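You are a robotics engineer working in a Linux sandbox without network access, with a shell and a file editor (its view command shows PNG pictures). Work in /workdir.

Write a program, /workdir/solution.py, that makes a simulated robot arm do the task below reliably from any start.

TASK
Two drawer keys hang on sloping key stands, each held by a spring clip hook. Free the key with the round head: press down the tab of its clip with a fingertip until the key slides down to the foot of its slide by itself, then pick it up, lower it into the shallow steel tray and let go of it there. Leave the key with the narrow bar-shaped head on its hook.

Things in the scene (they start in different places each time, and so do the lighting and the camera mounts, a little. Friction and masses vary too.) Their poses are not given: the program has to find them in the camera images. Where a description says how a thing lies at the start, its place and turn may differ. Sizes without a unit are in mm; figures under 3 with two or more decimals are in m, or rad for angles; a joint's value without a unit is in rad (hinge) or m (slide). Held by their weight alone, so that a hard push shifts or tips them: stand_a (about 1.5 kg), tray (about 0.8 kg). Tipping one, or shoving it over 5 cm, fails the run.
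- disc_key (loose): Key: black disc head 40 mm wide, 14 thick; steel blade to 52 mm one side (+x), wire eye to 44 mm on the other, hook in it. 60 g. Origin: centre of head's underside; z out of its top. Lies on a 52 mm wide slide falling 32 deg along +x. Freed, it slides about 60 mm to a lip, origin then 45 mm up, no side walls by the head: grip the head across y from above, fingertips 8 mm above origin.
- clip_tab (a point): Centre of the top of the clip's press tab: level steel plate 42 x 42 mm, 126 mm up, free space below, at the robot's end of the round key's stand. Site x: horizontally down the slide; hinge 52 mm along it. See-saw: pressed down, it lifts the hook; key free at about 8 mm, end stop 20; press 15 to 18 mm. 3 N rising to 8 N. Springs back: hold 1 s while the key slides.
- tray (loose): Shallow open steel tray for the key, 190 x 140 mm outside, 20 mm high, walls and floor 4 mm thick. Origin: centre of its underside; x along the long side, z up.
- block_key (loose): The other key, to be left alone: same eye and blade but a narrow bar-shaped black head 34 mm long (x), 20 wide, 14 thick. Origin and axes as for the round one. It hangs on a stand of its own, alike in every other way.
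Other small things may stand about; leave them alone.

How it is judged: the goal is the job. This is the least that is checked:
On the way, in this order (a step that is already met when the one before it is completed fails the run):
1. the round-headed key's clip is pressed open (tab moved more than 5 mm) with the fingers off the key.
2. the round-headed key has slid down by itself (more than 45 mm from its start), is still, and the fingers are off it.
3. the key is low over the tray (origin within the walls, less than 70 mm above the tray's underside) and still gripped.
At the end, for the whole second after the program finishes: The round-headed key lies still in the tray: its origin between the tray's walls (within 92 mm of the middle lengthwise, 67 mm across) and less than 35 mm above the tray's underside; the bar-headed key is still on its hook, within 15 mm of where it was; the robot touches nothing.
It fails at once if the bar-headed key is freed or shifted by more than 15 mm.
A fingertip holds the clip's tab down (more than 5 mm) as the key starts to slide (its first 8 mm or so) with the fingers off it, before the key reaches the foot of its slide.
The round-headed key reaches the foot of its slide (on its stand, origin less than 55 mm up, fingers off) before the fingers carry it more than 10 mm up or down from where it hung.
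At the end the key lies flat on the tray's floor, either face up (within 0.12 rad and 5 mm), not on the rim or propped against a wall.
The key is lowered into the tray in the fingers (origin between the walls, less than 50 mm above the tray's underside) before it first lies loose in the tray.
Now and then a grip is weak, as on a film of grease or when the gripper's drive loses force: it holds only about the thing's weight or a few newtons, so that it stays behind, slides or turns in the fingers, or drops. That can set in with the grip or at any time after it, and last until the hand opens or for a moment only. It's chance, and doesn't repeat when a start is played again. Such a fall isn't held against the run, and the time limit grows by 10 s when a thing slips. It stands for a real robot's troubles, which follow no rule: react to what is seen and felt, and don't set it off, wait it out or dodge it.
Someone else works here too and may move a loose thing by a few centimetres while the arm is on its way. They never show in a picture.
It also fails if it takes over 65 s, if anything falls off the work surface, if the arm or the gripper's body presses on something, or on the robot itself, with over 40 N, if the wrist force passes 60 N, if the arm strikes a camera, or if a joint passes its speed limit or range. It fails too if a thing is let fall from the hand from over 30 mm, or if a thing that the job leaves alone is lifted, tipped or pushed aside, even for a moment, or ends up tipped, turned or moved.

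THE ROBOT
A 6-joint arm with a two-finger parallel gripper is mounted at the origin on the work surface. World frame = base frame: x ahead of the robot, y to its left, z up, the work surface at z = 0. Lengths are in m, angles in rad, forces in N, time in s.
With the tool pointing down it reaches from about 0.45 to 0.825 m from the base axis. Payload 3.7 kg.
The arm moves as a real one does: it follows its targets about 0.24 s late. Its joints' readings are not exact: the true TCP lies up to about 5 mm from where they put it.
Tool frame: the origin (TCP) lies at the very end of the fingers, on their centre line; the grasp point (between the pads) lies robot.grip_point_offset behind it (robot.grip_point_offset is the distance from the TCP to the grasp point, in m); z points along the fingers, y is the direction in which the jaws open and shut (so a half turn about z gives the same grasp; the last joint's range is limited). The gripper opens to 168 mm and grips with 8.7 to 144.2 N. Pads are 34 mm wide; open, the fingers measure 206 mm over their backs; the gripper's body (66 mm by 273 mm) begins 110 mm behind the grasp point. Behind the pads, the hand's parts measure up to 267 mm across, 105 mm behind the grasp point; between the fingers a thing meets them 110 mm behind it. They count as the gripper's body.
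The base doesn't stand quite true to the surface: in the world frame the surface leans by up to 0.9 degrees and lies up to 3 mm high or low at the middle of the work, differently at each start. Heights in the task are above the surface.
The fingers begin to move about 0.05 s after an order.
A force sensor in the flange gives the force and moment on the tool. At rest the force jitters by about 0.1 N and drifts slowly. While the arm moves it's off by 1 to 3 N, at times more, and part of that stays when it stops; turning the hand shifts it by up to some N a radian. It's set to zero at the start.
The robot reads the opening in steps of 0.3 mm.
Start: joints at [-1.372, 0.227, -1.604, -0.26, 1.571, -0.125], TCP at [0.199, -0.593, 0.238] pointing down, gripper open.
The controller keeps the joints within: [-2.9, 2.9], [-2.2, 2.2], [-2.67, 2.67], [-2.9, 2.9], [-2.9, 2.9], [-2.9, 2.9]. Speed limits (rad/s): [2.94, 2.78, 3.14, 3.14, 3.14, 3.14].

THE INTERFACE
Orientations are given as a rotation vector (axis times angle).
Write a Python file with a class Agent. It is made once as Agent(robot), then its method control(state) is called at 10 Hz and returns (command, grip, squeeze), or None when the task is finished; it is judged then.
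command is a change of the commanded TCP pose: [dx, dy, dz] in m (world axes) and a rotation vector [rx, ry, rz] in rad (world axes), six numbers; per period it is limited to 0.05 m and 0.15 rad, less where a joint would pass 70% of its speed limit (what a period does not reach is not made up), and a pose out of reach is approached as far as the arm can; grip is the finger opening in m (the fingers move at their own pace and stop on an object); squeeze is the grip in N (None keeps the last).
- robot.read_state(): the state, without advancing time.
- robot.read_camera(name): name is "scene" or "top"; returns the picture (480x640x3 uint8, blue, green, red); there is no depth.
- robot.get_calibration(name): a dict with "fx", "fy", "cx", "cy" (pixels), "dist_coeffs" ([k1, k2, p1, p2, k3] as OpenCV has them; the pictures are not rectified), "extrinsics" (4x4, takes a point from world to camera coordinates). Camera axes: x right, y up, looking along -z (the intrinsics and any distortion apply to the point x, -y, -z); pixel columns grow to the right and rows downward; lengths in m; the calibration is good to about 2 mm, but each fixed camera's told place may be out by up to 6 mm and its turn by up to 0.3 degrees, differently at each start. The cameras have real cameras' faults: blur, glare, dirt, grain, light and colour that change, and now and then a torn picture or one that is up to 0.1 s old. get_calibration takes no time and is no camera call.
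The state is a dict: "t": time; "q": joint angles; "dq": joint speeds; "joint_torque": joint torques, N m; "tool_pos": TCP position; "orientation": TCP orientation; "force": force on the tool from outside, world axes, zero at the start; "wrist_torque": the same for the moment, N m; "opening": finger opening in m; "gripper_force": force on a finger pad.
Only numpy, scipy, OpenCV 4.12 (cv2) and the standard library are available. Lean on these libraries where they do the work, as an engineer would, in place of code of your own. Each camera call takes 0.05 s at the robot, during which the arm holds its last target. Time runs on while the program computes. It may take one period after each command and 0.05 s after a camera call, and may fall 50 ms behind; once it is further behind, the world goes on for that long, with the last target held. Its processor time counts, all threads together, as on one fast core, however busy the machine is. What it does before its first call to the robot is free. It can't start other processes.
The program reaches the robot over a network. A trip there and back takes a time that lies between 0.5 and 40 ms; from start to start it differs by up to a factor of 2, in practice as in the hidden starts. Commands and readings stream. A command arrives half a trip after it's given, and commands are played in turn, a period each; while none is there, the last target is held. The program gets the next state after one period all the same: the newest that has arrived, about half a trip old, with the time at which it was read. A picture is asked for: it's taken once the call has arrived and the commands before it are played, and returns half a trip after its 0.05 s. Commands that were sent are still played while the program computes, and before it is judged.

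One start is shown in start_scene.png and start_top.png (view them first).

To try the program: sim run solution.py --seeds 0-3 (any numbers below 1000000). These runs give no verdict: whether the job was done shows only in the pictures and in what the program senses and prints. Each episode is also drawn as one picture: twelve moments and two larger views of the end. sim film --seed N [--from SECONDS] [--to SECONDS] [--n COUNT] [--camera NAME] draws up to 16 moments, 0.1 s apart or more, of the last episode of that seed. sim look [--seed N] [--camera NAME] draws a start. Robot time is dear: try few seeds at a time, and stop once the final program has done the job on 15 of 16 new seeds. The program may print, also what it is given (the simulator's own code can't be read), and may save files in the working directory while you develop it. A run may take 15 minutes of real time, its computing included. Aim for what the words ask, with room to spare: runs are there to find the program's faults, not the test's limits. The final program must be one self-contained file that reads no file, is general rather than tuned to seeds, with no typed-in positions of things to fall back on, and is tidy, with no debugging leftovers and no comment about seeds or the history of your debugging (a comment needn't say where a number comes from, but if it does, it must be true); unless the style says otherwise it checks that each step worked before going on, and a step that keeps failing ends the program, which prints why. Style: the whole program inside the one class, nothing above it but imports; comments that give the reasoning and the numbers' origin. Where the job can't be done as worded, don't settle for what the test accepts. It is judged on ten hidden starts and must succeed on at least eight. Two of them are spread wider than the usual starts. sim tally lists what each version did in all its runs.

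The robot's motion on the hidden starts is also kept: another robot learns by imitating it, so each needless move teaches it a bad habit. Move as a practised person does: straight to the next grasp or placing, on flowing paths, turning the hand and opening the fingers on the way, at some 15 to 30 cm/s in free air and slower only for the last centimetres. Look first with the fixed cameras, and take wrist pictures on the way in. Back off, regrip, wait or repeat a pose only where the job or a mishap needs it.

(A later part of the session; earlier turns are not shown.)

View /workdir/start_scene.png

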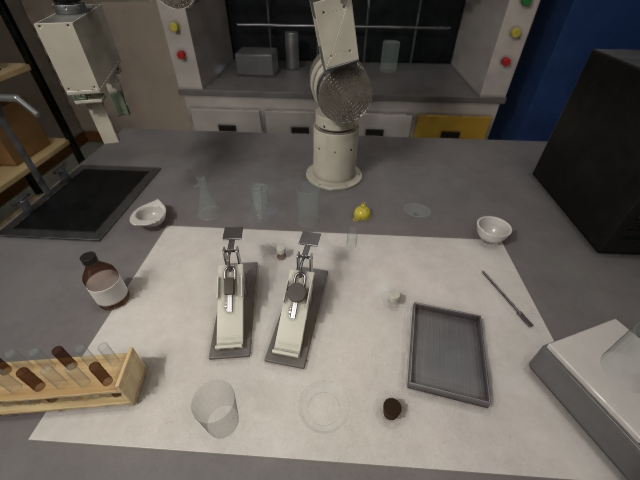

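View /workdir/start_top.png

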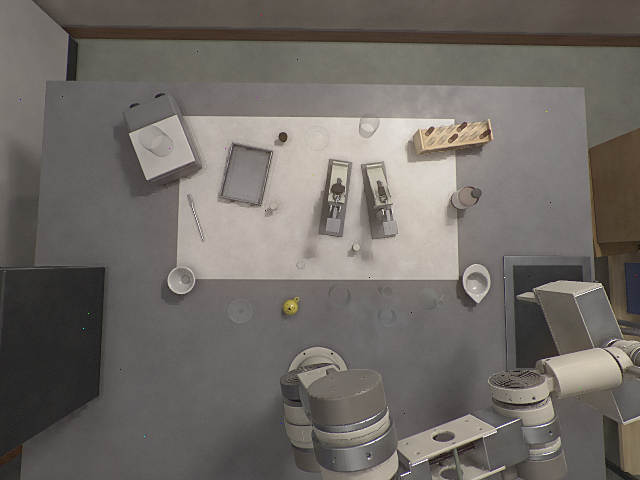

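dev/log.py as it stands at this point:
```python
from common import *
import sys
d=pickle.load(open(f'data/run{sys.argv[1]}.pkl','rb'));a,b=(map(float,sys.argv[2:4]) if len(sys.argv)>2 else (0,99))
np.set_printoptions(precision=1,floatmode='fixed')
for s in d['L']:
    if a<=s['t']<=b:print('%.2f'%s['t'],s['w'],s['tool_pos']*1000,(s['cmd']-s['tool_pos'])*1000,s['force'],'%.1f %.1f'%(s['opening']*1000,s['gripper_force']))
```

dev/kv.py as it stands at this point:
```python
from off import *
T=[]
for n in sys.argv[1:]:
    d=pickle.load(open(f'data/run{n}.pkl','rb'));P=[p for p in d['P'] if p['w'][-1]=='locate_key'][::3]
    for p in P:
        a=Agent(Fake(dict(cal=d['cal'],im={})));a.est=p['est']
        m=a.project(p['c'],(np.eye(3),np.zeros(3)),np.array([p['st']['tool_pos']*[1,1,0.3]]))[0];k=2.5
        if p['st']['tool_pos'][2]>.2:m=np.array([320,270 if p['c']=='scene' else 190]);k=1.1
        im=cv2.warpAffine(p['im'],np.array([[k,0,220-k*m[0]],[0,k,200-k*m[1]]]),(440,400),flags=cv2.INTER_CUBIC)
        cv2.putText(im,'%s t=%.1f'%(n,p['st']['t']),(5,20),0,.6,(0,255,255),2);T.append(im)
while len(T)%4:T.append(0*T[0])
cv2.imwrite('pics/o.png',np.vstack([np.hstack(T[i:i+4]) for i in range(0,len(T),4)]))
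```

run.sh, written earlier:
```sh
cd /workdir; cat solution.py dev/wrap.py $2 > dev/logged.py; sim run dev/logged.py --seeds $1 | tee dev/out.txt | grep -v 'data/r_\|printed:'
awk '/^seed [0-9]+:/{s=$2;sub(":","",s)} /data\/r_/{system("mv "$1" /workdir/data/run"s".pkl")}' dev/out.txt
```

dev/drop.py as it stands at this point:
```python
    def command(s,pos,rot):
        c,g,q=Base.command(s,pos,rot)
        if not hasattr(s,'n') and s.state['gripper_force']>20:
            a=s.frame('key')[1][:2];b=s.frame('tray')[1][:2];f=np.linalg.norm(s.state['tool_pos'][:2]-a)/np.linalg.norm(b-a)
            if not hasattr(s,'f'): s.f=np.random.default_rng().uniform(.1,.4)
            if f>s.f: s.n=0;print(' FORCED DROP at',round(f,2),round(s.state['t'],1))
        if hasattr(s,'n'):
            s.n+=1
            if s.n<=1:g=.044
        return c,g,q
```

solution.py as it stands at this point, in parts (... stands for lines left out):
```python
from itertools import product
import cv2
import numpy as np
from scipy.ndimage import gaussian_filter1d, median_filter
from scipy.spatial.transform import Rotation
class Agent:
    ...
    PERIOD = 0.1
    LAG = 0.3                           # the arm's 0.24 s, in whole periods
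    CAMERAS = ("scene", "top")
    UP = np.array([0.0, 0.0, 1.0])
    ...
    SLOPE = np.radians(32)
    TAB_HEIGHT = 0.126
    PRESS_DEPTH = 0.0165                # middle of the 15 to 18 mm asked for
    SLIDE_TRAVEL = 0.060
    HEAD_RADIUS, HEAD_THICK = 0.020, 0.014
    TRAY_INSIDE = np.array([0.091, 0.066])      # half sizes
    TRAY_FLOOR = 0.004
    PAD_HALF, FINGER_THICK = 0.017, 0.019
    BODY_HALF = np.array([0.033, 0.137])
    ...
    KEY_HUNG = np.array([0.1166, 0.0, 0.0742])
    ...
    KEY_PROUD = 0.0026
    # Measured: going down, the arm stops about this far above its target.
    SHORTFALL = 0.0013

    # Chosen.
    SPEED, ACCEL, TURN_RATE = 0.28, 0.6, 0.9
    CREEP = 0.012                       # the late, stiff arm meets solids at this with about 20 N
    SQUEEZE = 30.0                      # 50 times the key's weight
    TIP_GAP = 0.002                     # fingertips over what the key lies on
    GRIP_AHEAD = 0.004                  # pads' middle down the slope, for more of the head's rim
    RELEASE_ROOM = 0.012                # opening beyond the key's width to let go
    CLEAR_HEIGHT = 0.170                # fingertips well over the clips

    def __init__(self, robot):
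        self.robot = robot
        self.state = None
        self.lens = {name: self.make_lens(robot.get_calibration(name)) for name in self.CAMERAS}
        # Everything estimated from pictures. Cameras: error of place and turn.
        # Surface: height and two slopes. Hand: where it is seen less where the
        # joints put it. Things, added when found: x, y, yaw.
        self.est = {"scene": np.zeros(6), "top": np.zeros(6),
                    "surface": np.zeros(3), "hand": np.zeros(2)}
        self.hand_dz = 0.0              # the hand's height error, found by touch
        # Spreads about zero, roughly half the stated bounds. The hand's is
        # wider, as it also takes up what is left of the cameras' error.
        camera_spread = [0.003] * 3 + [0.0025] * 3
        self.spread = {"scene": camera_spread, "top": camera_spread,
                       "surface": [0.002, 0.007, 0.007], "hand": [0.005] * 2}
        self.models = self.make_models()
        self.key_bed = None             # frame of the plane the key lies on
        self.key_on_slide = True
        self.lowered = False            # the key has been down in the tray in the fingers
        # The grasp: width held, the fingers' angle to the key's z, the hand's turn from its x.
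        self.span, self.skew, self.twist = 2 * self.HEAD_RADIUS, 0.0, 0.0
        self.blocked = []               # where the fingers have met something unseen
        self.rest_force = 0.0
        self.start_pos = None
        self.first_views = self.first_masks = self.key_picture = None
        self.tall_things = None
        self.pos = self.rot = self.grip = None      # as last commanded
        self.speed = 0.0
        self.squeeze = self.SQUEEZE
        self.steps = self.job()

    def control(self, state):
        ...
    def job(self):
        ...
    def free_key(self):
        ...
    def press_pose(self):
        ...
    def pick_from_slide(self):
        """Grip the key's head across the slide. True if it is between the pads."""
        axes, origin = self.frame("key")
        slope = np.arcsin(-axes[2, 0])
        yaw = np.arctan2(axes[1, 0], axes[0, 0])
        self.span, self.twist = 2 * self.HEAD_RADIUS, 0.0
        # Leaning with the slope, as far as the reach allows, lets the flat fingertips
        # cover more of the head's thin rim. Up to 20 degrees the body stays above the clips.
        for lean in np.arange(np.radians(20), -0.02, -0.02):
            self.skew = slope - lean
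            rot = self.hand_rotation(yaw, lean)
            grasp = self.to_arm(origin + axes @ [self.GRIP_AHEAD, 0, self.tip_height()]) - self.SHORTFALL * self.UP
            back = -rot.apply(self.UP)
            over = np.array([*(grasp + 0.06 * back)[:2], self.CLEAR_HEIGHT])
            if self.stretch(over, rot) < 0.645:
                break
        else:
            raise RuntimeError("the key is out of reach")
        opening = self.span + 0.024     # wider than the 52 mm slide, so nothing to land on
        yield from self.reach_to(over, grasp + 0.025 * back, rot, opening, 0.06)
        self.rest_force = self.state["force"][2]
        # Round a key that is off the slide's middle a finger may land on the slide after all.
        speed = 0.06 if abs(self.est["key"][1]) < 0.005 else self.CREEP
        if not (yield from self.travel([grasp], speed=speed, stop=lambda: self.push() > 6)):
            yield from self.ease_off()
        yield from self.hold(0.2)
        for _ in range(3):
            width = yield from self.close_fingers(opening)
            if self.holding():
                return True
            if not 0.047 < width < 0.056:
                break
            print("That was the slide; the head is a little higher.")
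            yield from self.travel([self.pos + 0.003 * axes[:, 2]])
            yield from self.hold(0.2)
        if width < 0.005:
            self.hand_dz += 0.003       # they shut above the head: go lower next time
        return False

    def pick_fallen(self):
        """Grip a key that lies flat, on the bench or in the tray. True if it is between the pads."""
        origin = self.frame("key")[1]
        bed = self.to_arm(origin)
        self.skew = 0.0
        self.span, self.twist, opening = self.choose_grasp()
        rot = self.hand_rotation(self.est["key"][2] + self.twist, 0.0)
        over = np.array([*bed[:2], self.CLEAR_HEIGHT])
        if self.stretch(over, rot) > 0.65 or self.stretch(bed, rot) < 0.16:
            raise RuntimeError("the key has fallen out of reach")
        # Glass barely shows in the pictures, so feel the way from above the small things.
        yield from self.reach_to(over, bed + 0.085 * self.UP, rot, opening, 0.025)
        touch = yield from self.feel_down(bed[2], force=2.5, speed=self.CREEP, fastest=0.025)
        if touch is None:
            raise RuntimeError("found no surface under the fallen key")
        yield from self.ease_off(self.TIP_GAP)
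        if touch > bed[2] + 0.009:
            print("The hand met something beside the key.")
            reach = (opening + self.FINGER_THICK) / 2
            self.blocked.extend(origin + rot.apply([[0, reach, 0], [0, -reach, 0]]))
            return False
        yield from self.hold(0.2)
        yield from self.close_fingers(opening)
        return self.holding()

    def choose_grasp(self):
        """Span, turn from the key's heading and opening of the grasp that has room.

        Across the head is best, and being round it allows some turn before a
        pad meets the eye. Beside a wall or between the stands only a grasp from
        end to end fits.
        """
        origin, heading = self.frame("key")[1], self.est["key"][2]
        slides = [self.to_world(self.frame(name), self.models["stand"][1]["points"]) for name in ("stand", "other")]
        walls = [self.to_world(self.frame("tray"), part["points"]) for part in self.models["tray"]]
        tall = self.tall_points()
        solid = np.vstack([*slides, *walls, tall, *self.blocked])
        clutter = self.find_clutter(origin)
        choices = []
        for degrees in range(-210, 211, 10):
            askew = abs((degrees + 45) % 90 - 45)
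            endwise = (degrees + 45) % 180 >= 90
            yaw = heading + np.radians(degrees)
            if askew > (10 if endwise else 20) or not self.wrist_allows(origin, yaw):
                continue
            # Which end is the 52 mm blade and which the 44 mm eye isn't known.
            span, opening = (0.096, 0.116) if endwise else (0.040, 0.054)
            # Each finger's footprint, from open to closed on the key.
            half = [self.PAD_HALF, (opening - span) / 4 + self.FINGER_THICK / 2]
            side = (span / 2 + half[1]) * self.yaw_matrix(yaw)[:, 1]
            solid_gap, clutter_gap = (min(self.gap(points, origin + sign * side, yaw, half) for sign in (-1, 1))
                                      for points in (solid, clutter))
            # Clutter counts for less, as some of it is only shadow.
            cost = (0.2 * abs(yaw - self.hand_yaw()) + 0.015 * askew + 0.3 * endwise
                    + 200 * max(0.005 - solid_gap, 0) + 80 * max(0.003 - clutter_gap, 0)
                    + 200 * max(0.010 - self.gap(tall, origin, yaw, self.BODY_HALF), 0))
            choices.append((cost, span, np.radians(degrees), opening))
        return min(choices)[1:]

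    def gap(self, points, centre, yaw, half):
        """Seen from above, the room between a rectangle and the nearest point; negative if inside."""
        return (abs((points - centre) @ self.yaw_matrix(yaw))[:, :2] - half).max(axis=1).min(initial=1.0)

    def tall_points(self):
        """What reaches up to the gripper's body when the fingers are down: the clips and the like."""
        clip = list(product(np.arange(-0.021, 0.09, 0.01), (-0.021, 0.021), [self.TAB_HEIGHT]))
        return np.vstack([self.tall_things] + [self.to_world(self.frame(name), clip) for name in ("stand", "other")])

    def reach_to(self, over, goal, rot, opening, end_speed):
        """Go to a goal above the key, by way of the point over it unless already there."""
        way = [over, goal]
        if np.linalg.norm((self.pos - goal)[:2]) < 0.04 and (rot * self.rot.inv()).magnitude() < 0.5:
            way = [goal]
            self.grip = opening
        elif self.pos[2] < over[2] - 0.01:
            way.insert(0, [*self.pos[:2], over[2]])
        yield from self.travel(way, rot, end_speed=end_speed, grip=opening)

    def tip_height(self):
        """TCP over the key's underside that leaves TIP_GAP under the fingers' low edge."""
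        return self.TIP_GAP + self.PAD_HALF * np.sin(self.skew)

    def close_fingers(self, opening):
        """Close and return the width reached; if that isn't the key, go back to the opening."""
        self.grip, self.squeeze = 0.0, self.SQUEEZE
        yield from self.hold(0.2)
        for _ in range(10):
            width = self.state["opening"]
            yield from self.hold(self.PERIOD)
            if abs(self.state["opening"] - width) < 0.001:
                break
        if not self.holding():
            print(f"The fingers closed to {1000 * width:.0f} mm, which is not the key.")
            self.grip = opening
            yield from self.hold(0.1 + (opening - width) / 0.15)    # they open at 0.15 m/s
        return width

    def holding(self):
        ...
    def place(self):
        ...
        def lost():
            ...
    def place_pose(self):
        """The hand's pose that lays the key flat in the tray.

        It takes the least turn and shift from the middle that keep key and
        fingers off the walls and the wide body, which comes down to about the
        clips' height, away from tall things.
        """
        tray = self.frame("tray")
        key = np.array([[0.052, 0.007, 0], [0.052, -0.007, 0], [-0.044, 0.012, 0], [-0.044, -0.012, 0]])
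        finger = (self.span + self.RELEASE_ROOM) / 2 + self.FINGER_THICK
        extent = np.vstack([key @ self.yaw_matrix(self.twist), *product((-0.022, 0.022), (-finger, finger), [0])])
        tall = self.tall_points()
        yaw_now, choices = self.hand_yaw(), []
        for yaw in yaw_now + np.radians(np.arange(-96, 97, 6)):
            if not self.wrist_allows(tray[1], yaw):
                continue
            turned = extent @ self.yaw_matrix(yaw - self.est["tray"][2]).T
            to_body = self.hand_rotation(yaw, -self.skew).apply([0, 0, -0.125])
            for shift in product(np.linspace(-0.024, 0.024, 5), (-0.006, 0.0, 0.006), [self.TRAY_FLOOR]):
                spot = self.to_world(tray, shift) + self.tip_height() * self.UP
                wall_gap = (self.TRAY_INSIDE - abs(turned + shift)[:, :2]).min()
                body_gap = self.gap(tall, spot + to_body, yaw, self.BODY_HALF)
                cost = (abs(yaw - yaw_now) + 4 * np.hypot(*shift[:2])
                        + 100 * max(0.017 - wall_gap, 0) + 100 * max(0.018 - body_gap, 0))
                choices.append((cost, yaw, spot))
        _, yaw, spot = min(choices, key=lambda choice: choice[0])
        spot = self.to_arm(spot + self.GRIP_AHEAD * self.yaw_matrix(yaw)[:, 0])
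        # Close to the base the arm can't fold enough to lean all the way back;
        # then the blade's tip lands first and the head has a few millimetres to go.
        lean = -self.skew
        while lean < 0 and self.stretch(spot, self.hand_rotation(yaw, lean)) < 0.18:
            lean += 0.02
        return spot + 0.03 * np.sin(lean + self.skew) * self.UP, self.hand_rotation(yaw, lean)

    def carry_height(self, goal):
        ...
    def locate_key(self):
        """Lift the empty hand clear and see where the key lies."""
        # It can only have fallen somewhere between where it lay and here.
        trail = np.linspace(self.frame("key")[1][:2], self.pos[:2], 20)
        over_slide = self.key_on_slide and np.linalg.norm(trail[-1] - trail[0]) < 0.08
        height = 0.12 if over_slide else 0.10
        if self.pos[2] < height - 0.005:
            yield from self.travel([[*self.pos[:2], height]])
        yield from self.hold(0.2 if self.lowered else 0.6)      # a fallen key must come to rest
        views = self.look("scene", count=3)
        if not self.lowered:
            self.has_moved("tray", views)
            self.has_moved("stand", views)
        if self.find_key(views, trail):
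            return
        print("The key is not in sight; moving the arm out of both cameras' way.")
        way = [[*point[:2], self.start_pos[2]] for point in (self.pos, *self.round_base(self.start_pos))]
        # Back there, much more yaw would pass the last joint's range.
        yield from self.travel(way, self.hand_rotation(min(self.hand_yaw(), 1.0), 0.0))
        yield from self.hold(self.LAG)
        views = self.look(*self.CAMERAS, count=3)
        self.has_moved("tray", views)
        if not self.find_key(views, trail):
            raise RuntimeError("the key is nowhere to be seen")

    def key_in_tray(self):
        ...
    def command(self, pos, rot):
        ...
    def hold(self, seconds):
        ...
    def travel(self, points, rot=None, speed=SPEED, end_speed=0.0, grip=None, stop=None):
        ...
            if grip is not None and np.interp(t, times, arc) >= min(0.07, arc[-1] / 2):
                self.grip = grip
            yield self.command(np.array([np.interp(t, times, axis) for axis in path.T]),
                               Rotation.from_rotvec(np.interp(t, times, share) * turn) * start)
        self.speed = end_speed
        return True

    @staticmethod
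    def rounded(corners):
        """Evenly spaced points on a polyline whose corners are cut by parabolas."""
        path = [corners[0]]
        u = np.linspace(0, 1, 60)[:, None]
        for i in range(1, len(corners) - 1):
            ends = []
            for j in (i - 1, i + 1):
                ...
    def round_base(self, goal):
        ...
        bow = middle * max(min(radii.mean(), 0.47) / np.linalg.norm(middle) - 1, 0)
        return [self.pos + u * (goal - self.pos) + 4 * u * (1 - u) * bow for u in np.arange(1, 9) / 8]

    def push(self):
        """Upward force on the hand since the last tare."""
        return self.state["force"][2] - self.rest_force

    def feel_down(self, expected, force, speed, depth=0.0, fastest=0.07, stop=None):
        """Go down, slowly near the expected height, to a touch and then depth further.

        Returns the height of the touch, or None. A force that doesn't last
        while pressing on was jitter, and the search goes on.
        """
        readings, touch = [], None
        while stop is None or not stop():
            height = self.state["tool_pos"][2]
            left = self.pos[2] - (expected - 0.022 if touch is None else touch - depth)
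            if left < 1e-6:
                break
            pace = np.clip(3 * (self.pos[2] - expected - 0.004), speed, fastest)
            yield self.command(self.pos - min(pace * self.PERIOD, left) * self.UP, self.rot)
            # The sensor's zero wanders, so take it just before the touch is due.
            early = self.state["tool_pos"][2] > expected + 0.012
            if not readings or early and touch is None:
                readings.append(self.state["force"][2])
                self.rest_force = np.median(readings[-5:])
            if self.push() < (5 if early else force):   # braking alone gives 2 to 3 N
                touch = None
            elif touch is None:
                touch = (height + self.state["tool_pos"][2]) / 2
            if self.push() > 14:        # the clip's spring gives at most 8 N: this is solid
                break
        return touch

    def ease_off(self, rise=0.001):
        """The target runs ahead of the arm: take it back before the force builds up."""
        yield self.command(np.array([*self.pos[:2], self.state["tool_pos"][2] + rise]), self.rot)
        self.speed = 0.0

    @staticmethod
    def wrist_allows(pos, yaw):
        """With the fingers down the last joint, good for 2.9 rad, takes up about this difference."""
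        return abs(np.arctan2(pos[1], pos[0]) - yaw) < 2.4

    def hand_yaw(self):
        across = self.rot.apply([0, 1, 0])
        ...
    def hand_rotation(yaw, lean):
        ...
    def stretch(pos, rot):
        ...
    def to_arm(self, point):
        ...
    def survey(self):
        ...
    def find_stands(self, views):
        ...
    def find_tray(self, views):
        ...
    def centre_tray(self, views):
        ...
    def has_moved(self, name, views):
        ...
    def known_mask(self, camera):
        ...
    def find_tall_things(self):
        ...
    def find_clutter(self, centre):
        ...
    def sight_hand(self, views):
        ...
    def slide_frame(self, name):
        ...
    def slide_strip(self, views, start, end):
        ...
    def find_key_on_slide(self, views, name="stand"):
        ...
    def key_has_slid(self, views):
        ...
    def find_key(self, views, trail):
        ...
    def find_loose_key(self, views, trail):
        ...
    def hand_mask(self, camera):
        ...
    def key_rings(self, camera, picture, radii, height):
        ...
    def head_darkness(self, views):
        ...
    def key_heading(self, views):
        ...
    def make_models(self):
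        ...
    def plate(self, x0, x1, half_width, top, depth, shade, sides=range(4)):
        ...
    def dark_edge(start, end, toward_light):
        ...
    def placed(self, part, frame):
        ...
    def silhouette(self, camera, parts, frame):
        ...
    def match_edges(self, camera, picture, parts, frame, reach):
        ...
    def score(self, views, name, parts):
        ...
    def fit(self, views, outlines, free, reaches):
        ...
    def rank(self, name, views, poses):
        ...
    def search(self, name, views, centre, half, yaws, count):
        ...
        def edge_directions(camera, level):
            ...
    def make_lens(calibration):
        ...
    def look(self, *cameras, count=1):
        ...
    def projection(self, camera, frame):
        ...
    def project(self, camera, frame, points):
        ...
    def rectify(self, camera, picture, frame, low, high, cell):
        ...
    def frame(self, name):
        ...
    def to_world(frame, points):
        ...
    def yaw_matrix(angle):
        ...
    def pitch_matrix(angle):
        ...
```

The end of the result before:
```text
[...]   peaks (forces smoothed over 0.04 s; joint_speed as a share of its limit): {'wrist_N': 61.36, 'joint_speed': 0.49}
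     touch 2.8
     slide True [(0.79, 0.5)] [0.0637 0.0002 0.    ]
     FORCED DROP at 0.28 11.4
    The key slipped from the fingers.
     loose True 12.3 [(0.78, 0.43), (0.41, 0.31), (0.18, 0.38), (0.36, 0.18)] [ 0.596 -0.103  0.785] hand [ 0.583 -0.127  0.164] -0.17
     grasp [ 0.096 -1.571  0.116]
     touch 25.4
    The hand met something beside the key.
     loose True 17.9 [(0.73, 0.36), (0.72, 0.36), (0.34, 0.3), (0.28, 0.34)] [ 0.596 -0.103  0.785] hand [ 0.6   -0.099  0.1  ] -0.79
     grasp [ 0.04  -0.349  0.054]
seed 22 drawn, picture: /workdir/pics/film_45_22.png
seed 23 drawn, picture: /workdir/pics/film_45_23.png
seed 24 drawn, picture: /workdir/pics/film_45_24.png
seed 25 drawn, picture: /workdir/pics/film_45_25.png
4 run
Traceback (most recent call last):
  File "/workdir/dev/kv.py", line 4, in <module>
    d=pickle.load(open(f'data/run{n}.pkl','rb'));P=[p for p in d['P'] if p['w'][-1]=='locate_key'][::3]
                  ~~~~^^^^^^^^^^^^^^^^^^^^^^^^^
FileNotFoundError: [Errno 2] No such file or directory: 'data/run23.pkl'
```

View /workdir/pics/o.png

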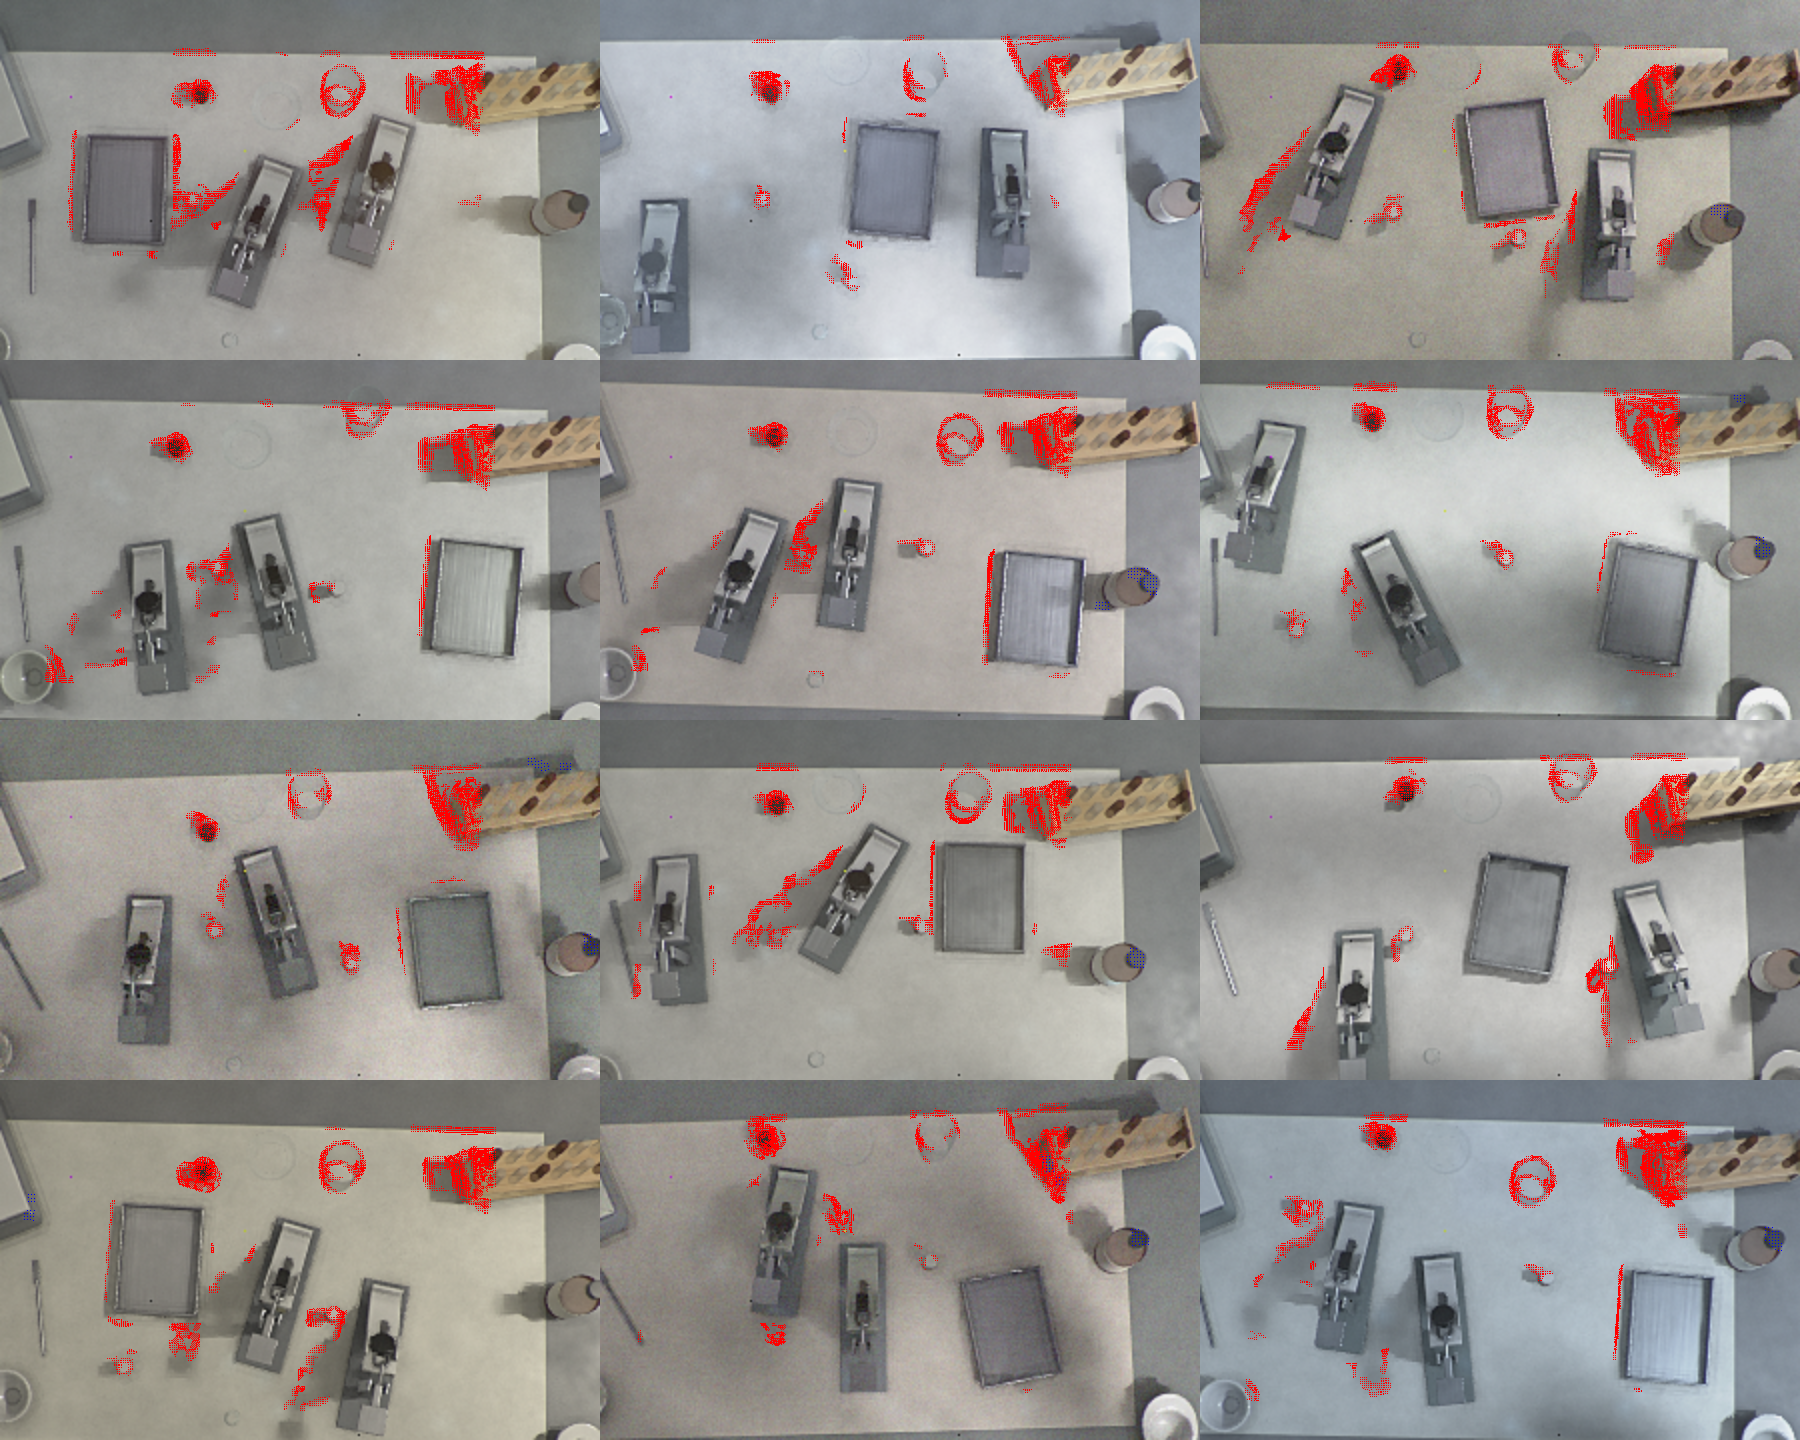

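```bash
cd /workdir; python3 dev/log.py 24 16.7 17.9; python3 dev/kv.py 24; sim film --seed 25 --from 12 --to 24.1 --n 4
```

View /workdir/pics/o.png

View /workdir/pics/film_45_25.png

```text
16.77 pick_fallen/feel_down/feel_down [561.6 -97.8  14.0] [ 0.0  0.4 -5.5] [-0.4  0.4  0.5] 116.1 0.0
16.88 pick_fallen/ease_off [561.9 -97.9  12.8] [-0.3  0.5  2.0] [-16.2   3.5  21.4] 115.8 11.0
16.98 locate_key/travel [562.4 -98.0  12.4] [-0.7  0.6  5.0] [-37.0   4.5  45.3] 115.8 22.7
17.07 locate_key/travel [562.3 -98.0  12.6] [-0.6  0.6 12.9] [-27.9   3.6  33.8] 115.5 17.0
17.18 locate_key/travel [561.3 -97.7  13.5] [ 0.3  0.4 25.2] [ 0.2  0.2 -0.3] 115.8 0.0
17.27 locate_key/travel [560.2 -97.3  16.2] [ 1.5 -0.0 41.2] [-0.7 -0.0 -1.5] 116.1 0.0
17.38 locate_key/travel [560.0 -97.3  23.3] [ 1.6 -0.1 52.8] [-1.1  0.1 -2.9] 116.1 0.0
17.48 locate_key/travel [560.7 -97.5  35.5] [ 1.0  0.2 53.9] [-0.3  0.2 -0.9] 116.1 0.0
17.57 locate_key/travel [561.4 -97.7  51.4] [ 0.2  0.4 45.9] [-0.6  0.2 -1.0] 116.1 0.0
17.68 locate_key/travel [562.4 -98.0  68.8] [-0.8  0.7 31.2] [-0.3  0.1 -0.2] 116.1 0.0
17.77 locate_key/hold [563.1 -98.3  83.6] [-1.4  0.9 16.4] [-0.1  0.4  0.7] 116.1 0.0
17.88 locate_key/hold [563.2 -98.3  93.6] [-1.6  1.0  6.4] [-0.3 -0.0  0.6] 116.1 0.0
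picture: /workdir/pics/part_1_25.png
```

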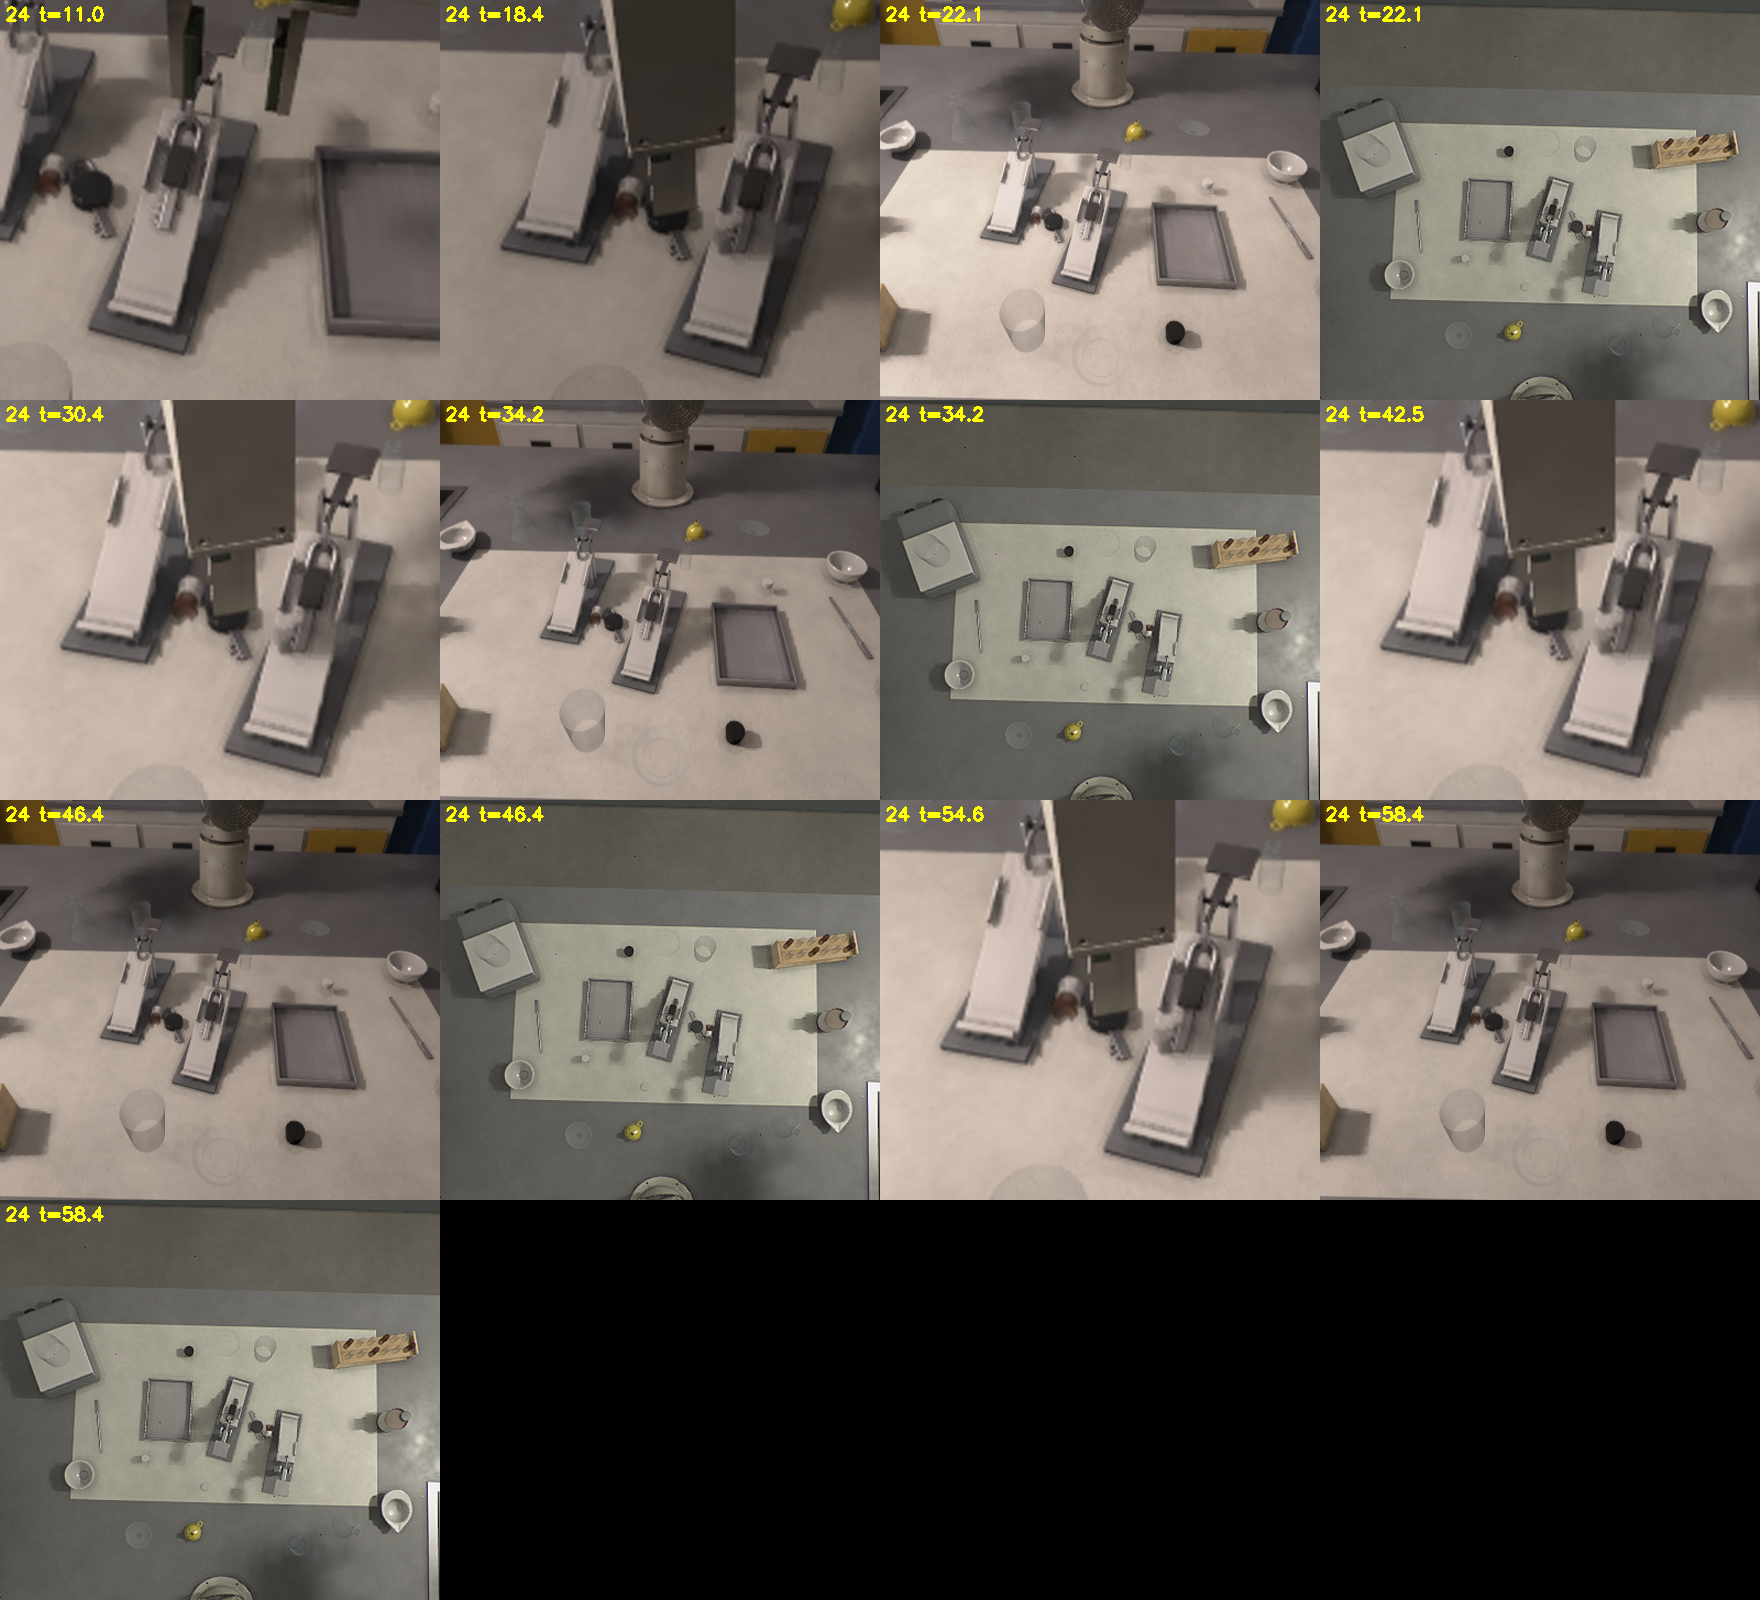

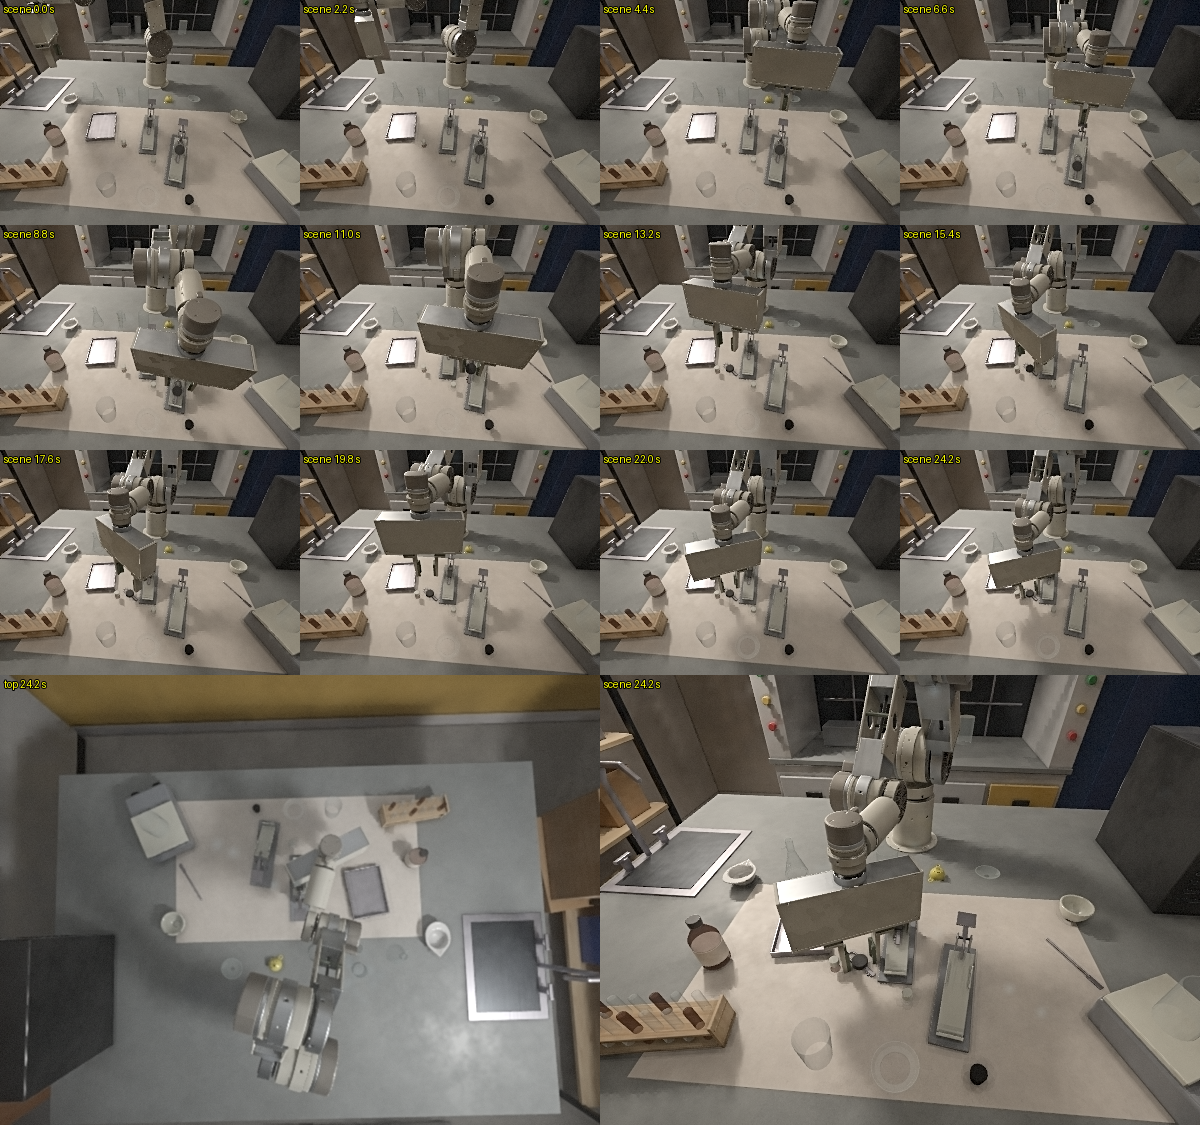

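```bash
cd /workdir; python3 - <<'E'
s=open('solution.py').read()
def sub(a,b,new):
    global s
    i=s.index(a);j=s.index(b,i);s=s[:i]+new+s[j:]
def rep(a,b,n=1):
    global s
    assert s.count(a)==n,a
    s=s.replace(a,b)
sub('    def pick_fallen','    def gap(','''    def pick_fallen(self):
        """Grip a key that lies flat, on the bench or in the tray. True if it is between the pads."""
        bed = self.to_arm(self.frame("key")[1])
        over = np.array([*bed[:2], self.CLEAR_HEIGHT])
        self.skew = 0.0
        grasps = self.fallen_grasps()
        while grasps:
            _, self.twist, self.span, opening, self.tip_height, tight = min(grasps)
            rot = self.hand_rotation(self.est["key"][2] + self.twist, 0.0)
            if self.stretch(over, rot) > 0.65 or self.stretch(bed, rot) < 0.16:
                raise RuntimeError("the key has fallen out of reach")
            # Creep from above the key or, where room is tight, from above the small things.
            yield from self.reach_to(over, bed + (0.05 if tight else 0.016) * self.UP, rot, opening, self.CREEP)
            yield from self.hold(self.LAG)
            self.rest_force = self.state["force"][2]
            if not (yield from self.travel([bed + (self.tip_height - self.SHORTFALL) * self.UP],
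                                           speed=self.CREEP, stop=lambda: self.push() > 4)):
                yield from self.ease_off()
            if self.pos[2] < bed[2] + self.HEAD_THICK - 0.002:
                yield from self.hold(0.2)
                yield from self.close_fingers(opening)
                return self.holding()
            print("The hand met something beside the key.")
            yield from self.travel([bed + 0.09 * self.UP])
            grasps = [grasp for grasp in grasps if abs(np.sin(grasp[1] - self.twist)) > 0.4]
        raise RuntimeError("the key has fallen where the fingers have no room")

    def fallen_grasps(self):
        """The grasps that have room, as (cost, twist, span, opening, tip height, tight).

        Across the head is best, and being round it allows some turn before a
        pad meets the eye. Beside a wall or between the stands only a grasp from
        end to end fits.
        """
        origin, heading = self.frame("key")[1], self.est["key"][2]
        plates, slides = (np.vstack([self.to_world(self.frame(name), part["points"]) for name in ("stand", "other")])
                          for part in self.models["stand"][:2])
        walls = [self.to_world(self.frame("tray"), part["points"]) for part in self.models["tray"]]
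        tall = self.tall_points()
        obstacles = (np.vstack([slides, *walls, tall]), plates, self.find_clutter(origin))
        grasps = []
        for degrees in range(-210, 211, 10):
            askew = abs((degrees + 45) % 90 - 45)
            endwise = (degrees + 45) % 180 >= 90
            yaw = heading + np.radians(degrees)
            if askew > (10 if endwise else 20) or not self.wrist_allows(origin, yaw):
                continue
            # Which end is the 52 mm blade and which the 44 mm eye isn't known.
            span, opening, tip = (0.096, 0.116, 0.003) if endwise else (0.040, 0.054, 0.006)
            # Each finger's footprint, from open to closed on the key.
            half = [self.PAD_HALF, (opening - span) / 4 + self.FINGER_THICK / 2]
            side = (span / 2 + half[1]) * self.yaw_matrix(yaw)[:, 1]
            solid, plate, clutter = (min(self.gap(points, origin + sign * side, yaw, half) for sign in (-1, 1))
                                     for points in obstacles)
            body = self.gap(tall, origin, yaw, self.BODY_HALF)
            if solid < -0.003 or body < 0 or endwise and plate < -0.003:
                continue
            if not endwise and plate < 0.002:
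                tip = 0.0105            # just over a stand's base plate
            # Clutter only counts against a grasp, as some of it is mere shadow.
            cost = (0.2 * abs(yaw - self.hand_yaw()) + 0.015 * askew + 0.3 * endwise + 0.8 * (plate < 0.002)
                    + 200 * max(0.005 - solid, 0) + 100 * max(0.010 - body, 0) + 80 * max(0.003 - clutter, 0))
            grasps.append((cost, np.radians(degrees), span, opening, tip, min(solid, body, clutter - 0.02) < 0.006))
        return grasps

''')
sub('    def tip_height','    def close_fingers','')
rep('''            rot = self.hand_rotation(yaw, lean)
            grasp =''','''            self.tip_height = self.TIP_GAP + self.PAD_HALF * np.sin(self.skew)
            rot = self.hand_rotation(yaw, lean)
            grasp =''')
rep('self.tip_height()','self.tip_height',2)
sub('        # The grasp: width','        self.rest_force = 0.0','''        self.span = 0.0                 # the width of key between the pads
        self.skew = 0.0                 # the fingers' angle to the gripped key's z
        self.twist = 0.0                # the hand's turn from the gripped key's x
        self.tip_height = 0.0           # the TCP over the gripped key's underside
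''')
sub('    CREEP = ','    SQUEEZE','''    CREEP = 0.008                       # a hard touch was measured at up to 5 N per mm/s
''')
rep('# fingertips over what the key lies on',"# the fingers' low edge over the slide")
sub('    def ease_off','    @staticmethod\n    def wrist','''    def ease_off(self):
        """The target runs ahead of the arm: jerk it back before the force builds up."""
        height = self.state["tool_pos"][2]
        for rise in (0.004, 0.0005):
            yield self.command(np.array([*self.pos[:2], height + rise]), self.rot)
        self.speed = 0.0

''')
rep('depth=0.0, fastest=0.07, stop=None):','depth=0.0, stop=None):')
rep('speed, fastest)','speed, 0.07)')
sub('''        over_slide = self''','''        yield from self.hold(0.2 if''','''        # With the jaws in line with the scene camera, one finger hides the key until higher up.
        height = 0.11 + 0.07 * (abs(self.hand_yaw()) > 0.9)
        if self.pos[2] < height - 0.005:
            yield from self.travel([[*self.pos[:2], height]])
''')
open('solution.py','w').write(s)
E
sed -i 's/uniform(.1,.4)/uniform(.22,.26)/' dev/drop.py;  bash dev/run.sh 22-23 dev/drop.py; sed -i 's/uniform(.22,.26)/uniform(.02,.85)/' dev/drop.py;  bash dev/run.sh 28-31 dev/drop.py
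```

```text
seed 22: ran (17.45 s, 0.38 s of it while the program computed)
  peaks (forces smoothed over 0.04 s; joint_speed as a share of its limit): {'wrist_N': 10.43, 'joint_speed': 0.46}
     touch 0.5
     slide True [(0.82, 0.7)] [0.0638 0.0005 0.    ]
     touch -1.3
     loose True 15.9 [(0.72, 0.34), (0.7, 0.34), (0.45, 0.29), (0.43, 0.19)] [ 0.603 -0.082  0.175] hand [ 0.611 -0.082  0.11 ] 0.04
    The round-headed key lies in the tray.
    hand [-1.7 -1.3 -0.5] key [ 0.6031 -0.0817  0.1745] skew 0.21
seed 23: ran (27.81 s, 0.38 s of it while the program computed)
  peaks (forces smoothed over 0.04 s; joint_speed as a share of its limit): {'wrist_N': 7.18, 'joint_speed': 0.48}; upsets: ['tray was moved 27 mm at 10.2 s']
     touch 8.4
     slide True [(0.67, 0.83)] [0.0633 0.0014 0.    ]
     FORCED DROP at 0.29 10.1
    The key slipped from the fingers.
    The tray is now seen 27 mm away.
     loose True 11.0 [(0.68, 0.71), (0.4, 0.26), (0.35, 0.13), (0.27, 0.15)] [ 0.689 -0.09  -1.309] hand [0.648 0.063 0.181] 0.19
     touch 1.8
     loose True 26.3 [(0.54, 0.65), (0.57, 0.61), (0.31, 0.28), (0.32, 0.12)] [ 0.652  0.16  -1.047] hand [0.654 0.168 0.18 ] -0.93
    The round-headed key lies in the tray.
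    hand [-9.4 -1.  -8.4] key [ 0.652   0.1603 -1.0472] skew 0
seed 22 drawn, picture: /workdir/pics/film_47_22.png
seed 23 drawn, picture: /workdir/pics/film_47_23.png
2 run
seed 28: ran (26.47 s, 0.64 s of it while the program computed)
  peaks (forces smoothed over 0.04 s; joint_speed as a share of its limit): {'wrist_N': 19.8, 'joint_speed': 0.49}
     touch 7.9
     slide True [(0.7, 0.77)] [0.0629 0.0016 0.    ]
    The tray is now seen 5 mm away.
     FORCED DROP at 0.53 11.3
    The key slipped from the fingers.
     loose True 12.2 [(0.61, 0.44), (0.39, 0.27), (0.38, 0.21), (0.34, 0.16)] [ 0.544 -0.115 -0.524] hand [ 0.521 -0.143  0.129] -0.41
     touch -1.0
     loose True 25.0 [(0.63, 0.42), (0.55, 0.41), (0.45, 0.36), (0.36, 0.3)] [ 0.511 -0.141 -0.436] hand [ 0.518 -0.146  0.11 ] -0.87
    The round-headed key lies in the tray.
    hand [-6.7  4.2 -7.9] key [ 0.5106 -0.1409 -0.4363] skew 0
seed 29: ran (26.21 s, 0.38 s of it while the program computed)
  peaks (forces smoothed over 0.04 s; joint_speed as a share of its limit): {'wrist_N': 12.21, 'joint_speed': 0.48}
     touch 8.2
     slide True [(0.58, 0.25)] [0.0627 0.0029 0.    ]
     FORCED DROP at 0.23 9.6
    The key slipped from the fingers.
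     loose True 10.5 [(0.63, 0.28), (0.31, 0.08), (0.24, 0.03), (0.26, -0.03)] [ 0.604 -0.12  -0.436] hand [ 0.621 -0.05   0.18 ] -0.34
     touch -2.3
     loose True 24.7 [(0.59, 0.28), (0.58, 0.28), (0.4, 0.15), (0.33, 0.11)] [ 0.657  0.143 -0.349] hand [0.656 0.145 0.11 ] -0.79
    The round-headed key lies in the tray.
    hand [-2.6 -2.2 -8.2] key [ 0.6569  0.1427 -0.3491] skew 0
seed 30: ran (22.07 s, 0.4 s of it while the program computed)
  peaks (forces smoothed over 0.04 s; joint_speed as a share of its limit): {'wrist_N': 19.26, 'joint_speed': 0.48}
     touch 5.4
     slide True [(0.79, 0.79)] [0.0636 0.0003 0.    ]
     FORCED DROP at 0.31 11.4
    The key slipped from the fingers.
     loose True 12.3 [(0.57, 0.34), (0.32, 0.24), (0.32, 0.23), (0.42, 0.1)] [0.533 0.123 0.   ] hand [0.531 0.137 0.121] -0.37
     touch -1.0
     loose True 20.5 [(0.53, 0.35), (0.53, 0.33), (0.37, 0.22), (0.31, 0.11)] [ 0.515  0.129 -0.262] hand [0.517 0.131 0.11 ] -0.31
    The round-headed key lies in the tray.
    hand [-2.7 -1.4 -5.4] key [ 0.5154  0.1286 -0.2618] skew 0
seed 31: ran (28.92 s, 0.38 s of it while the program computed)
  peaks (forces smoothed over 0.04 s; joint_speed as a share of its limit): {'wrist_N': 15.46, 'joint_speed': 0.47}; upsets: ['tray was moved 18 mm at 22.5 s']
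     touch 3.5
     slide True [(0.75, 0.73)] [0.0624 0.0008 0.    ]
     FORCED DROP at 0.09 11.4
    The key slipped from the fingers.
     loose True 12.3 [(0.69, 0.74), (0.3, 0.24), (0.29, 0.25), (0.32, 0.03)] [0.66  0.138 0.175] hand [0.639 0.067 0.17 ] 0.09
    The tray is now seen 16 mm away.
     touch 1.6
     loose True 27.4 [(0.59, 0.45), (0.4, 0.18), (0.19, 0.23), (0.38, -0.0)] [ 0.527 -0.281  0.175] hand [ 0.529 -0.279  0.11 ] 0.0
    The round-headed key lies in the tray.
    hand [-0.6 -2.5 -3.5] key [ 0.5266 -0.2807  0.1745] skew 0
seed 28 drawn, picture: /workdir/pics/film_51_28.png
seed 29 drawn, picture: /workdir/pics/film_51_29.png
seed 30 drawn, picture: /workdir/pics/film_51_30.png
seed 31 drawn, picture: /workdir/pics/film_51_31.png
4 run
```

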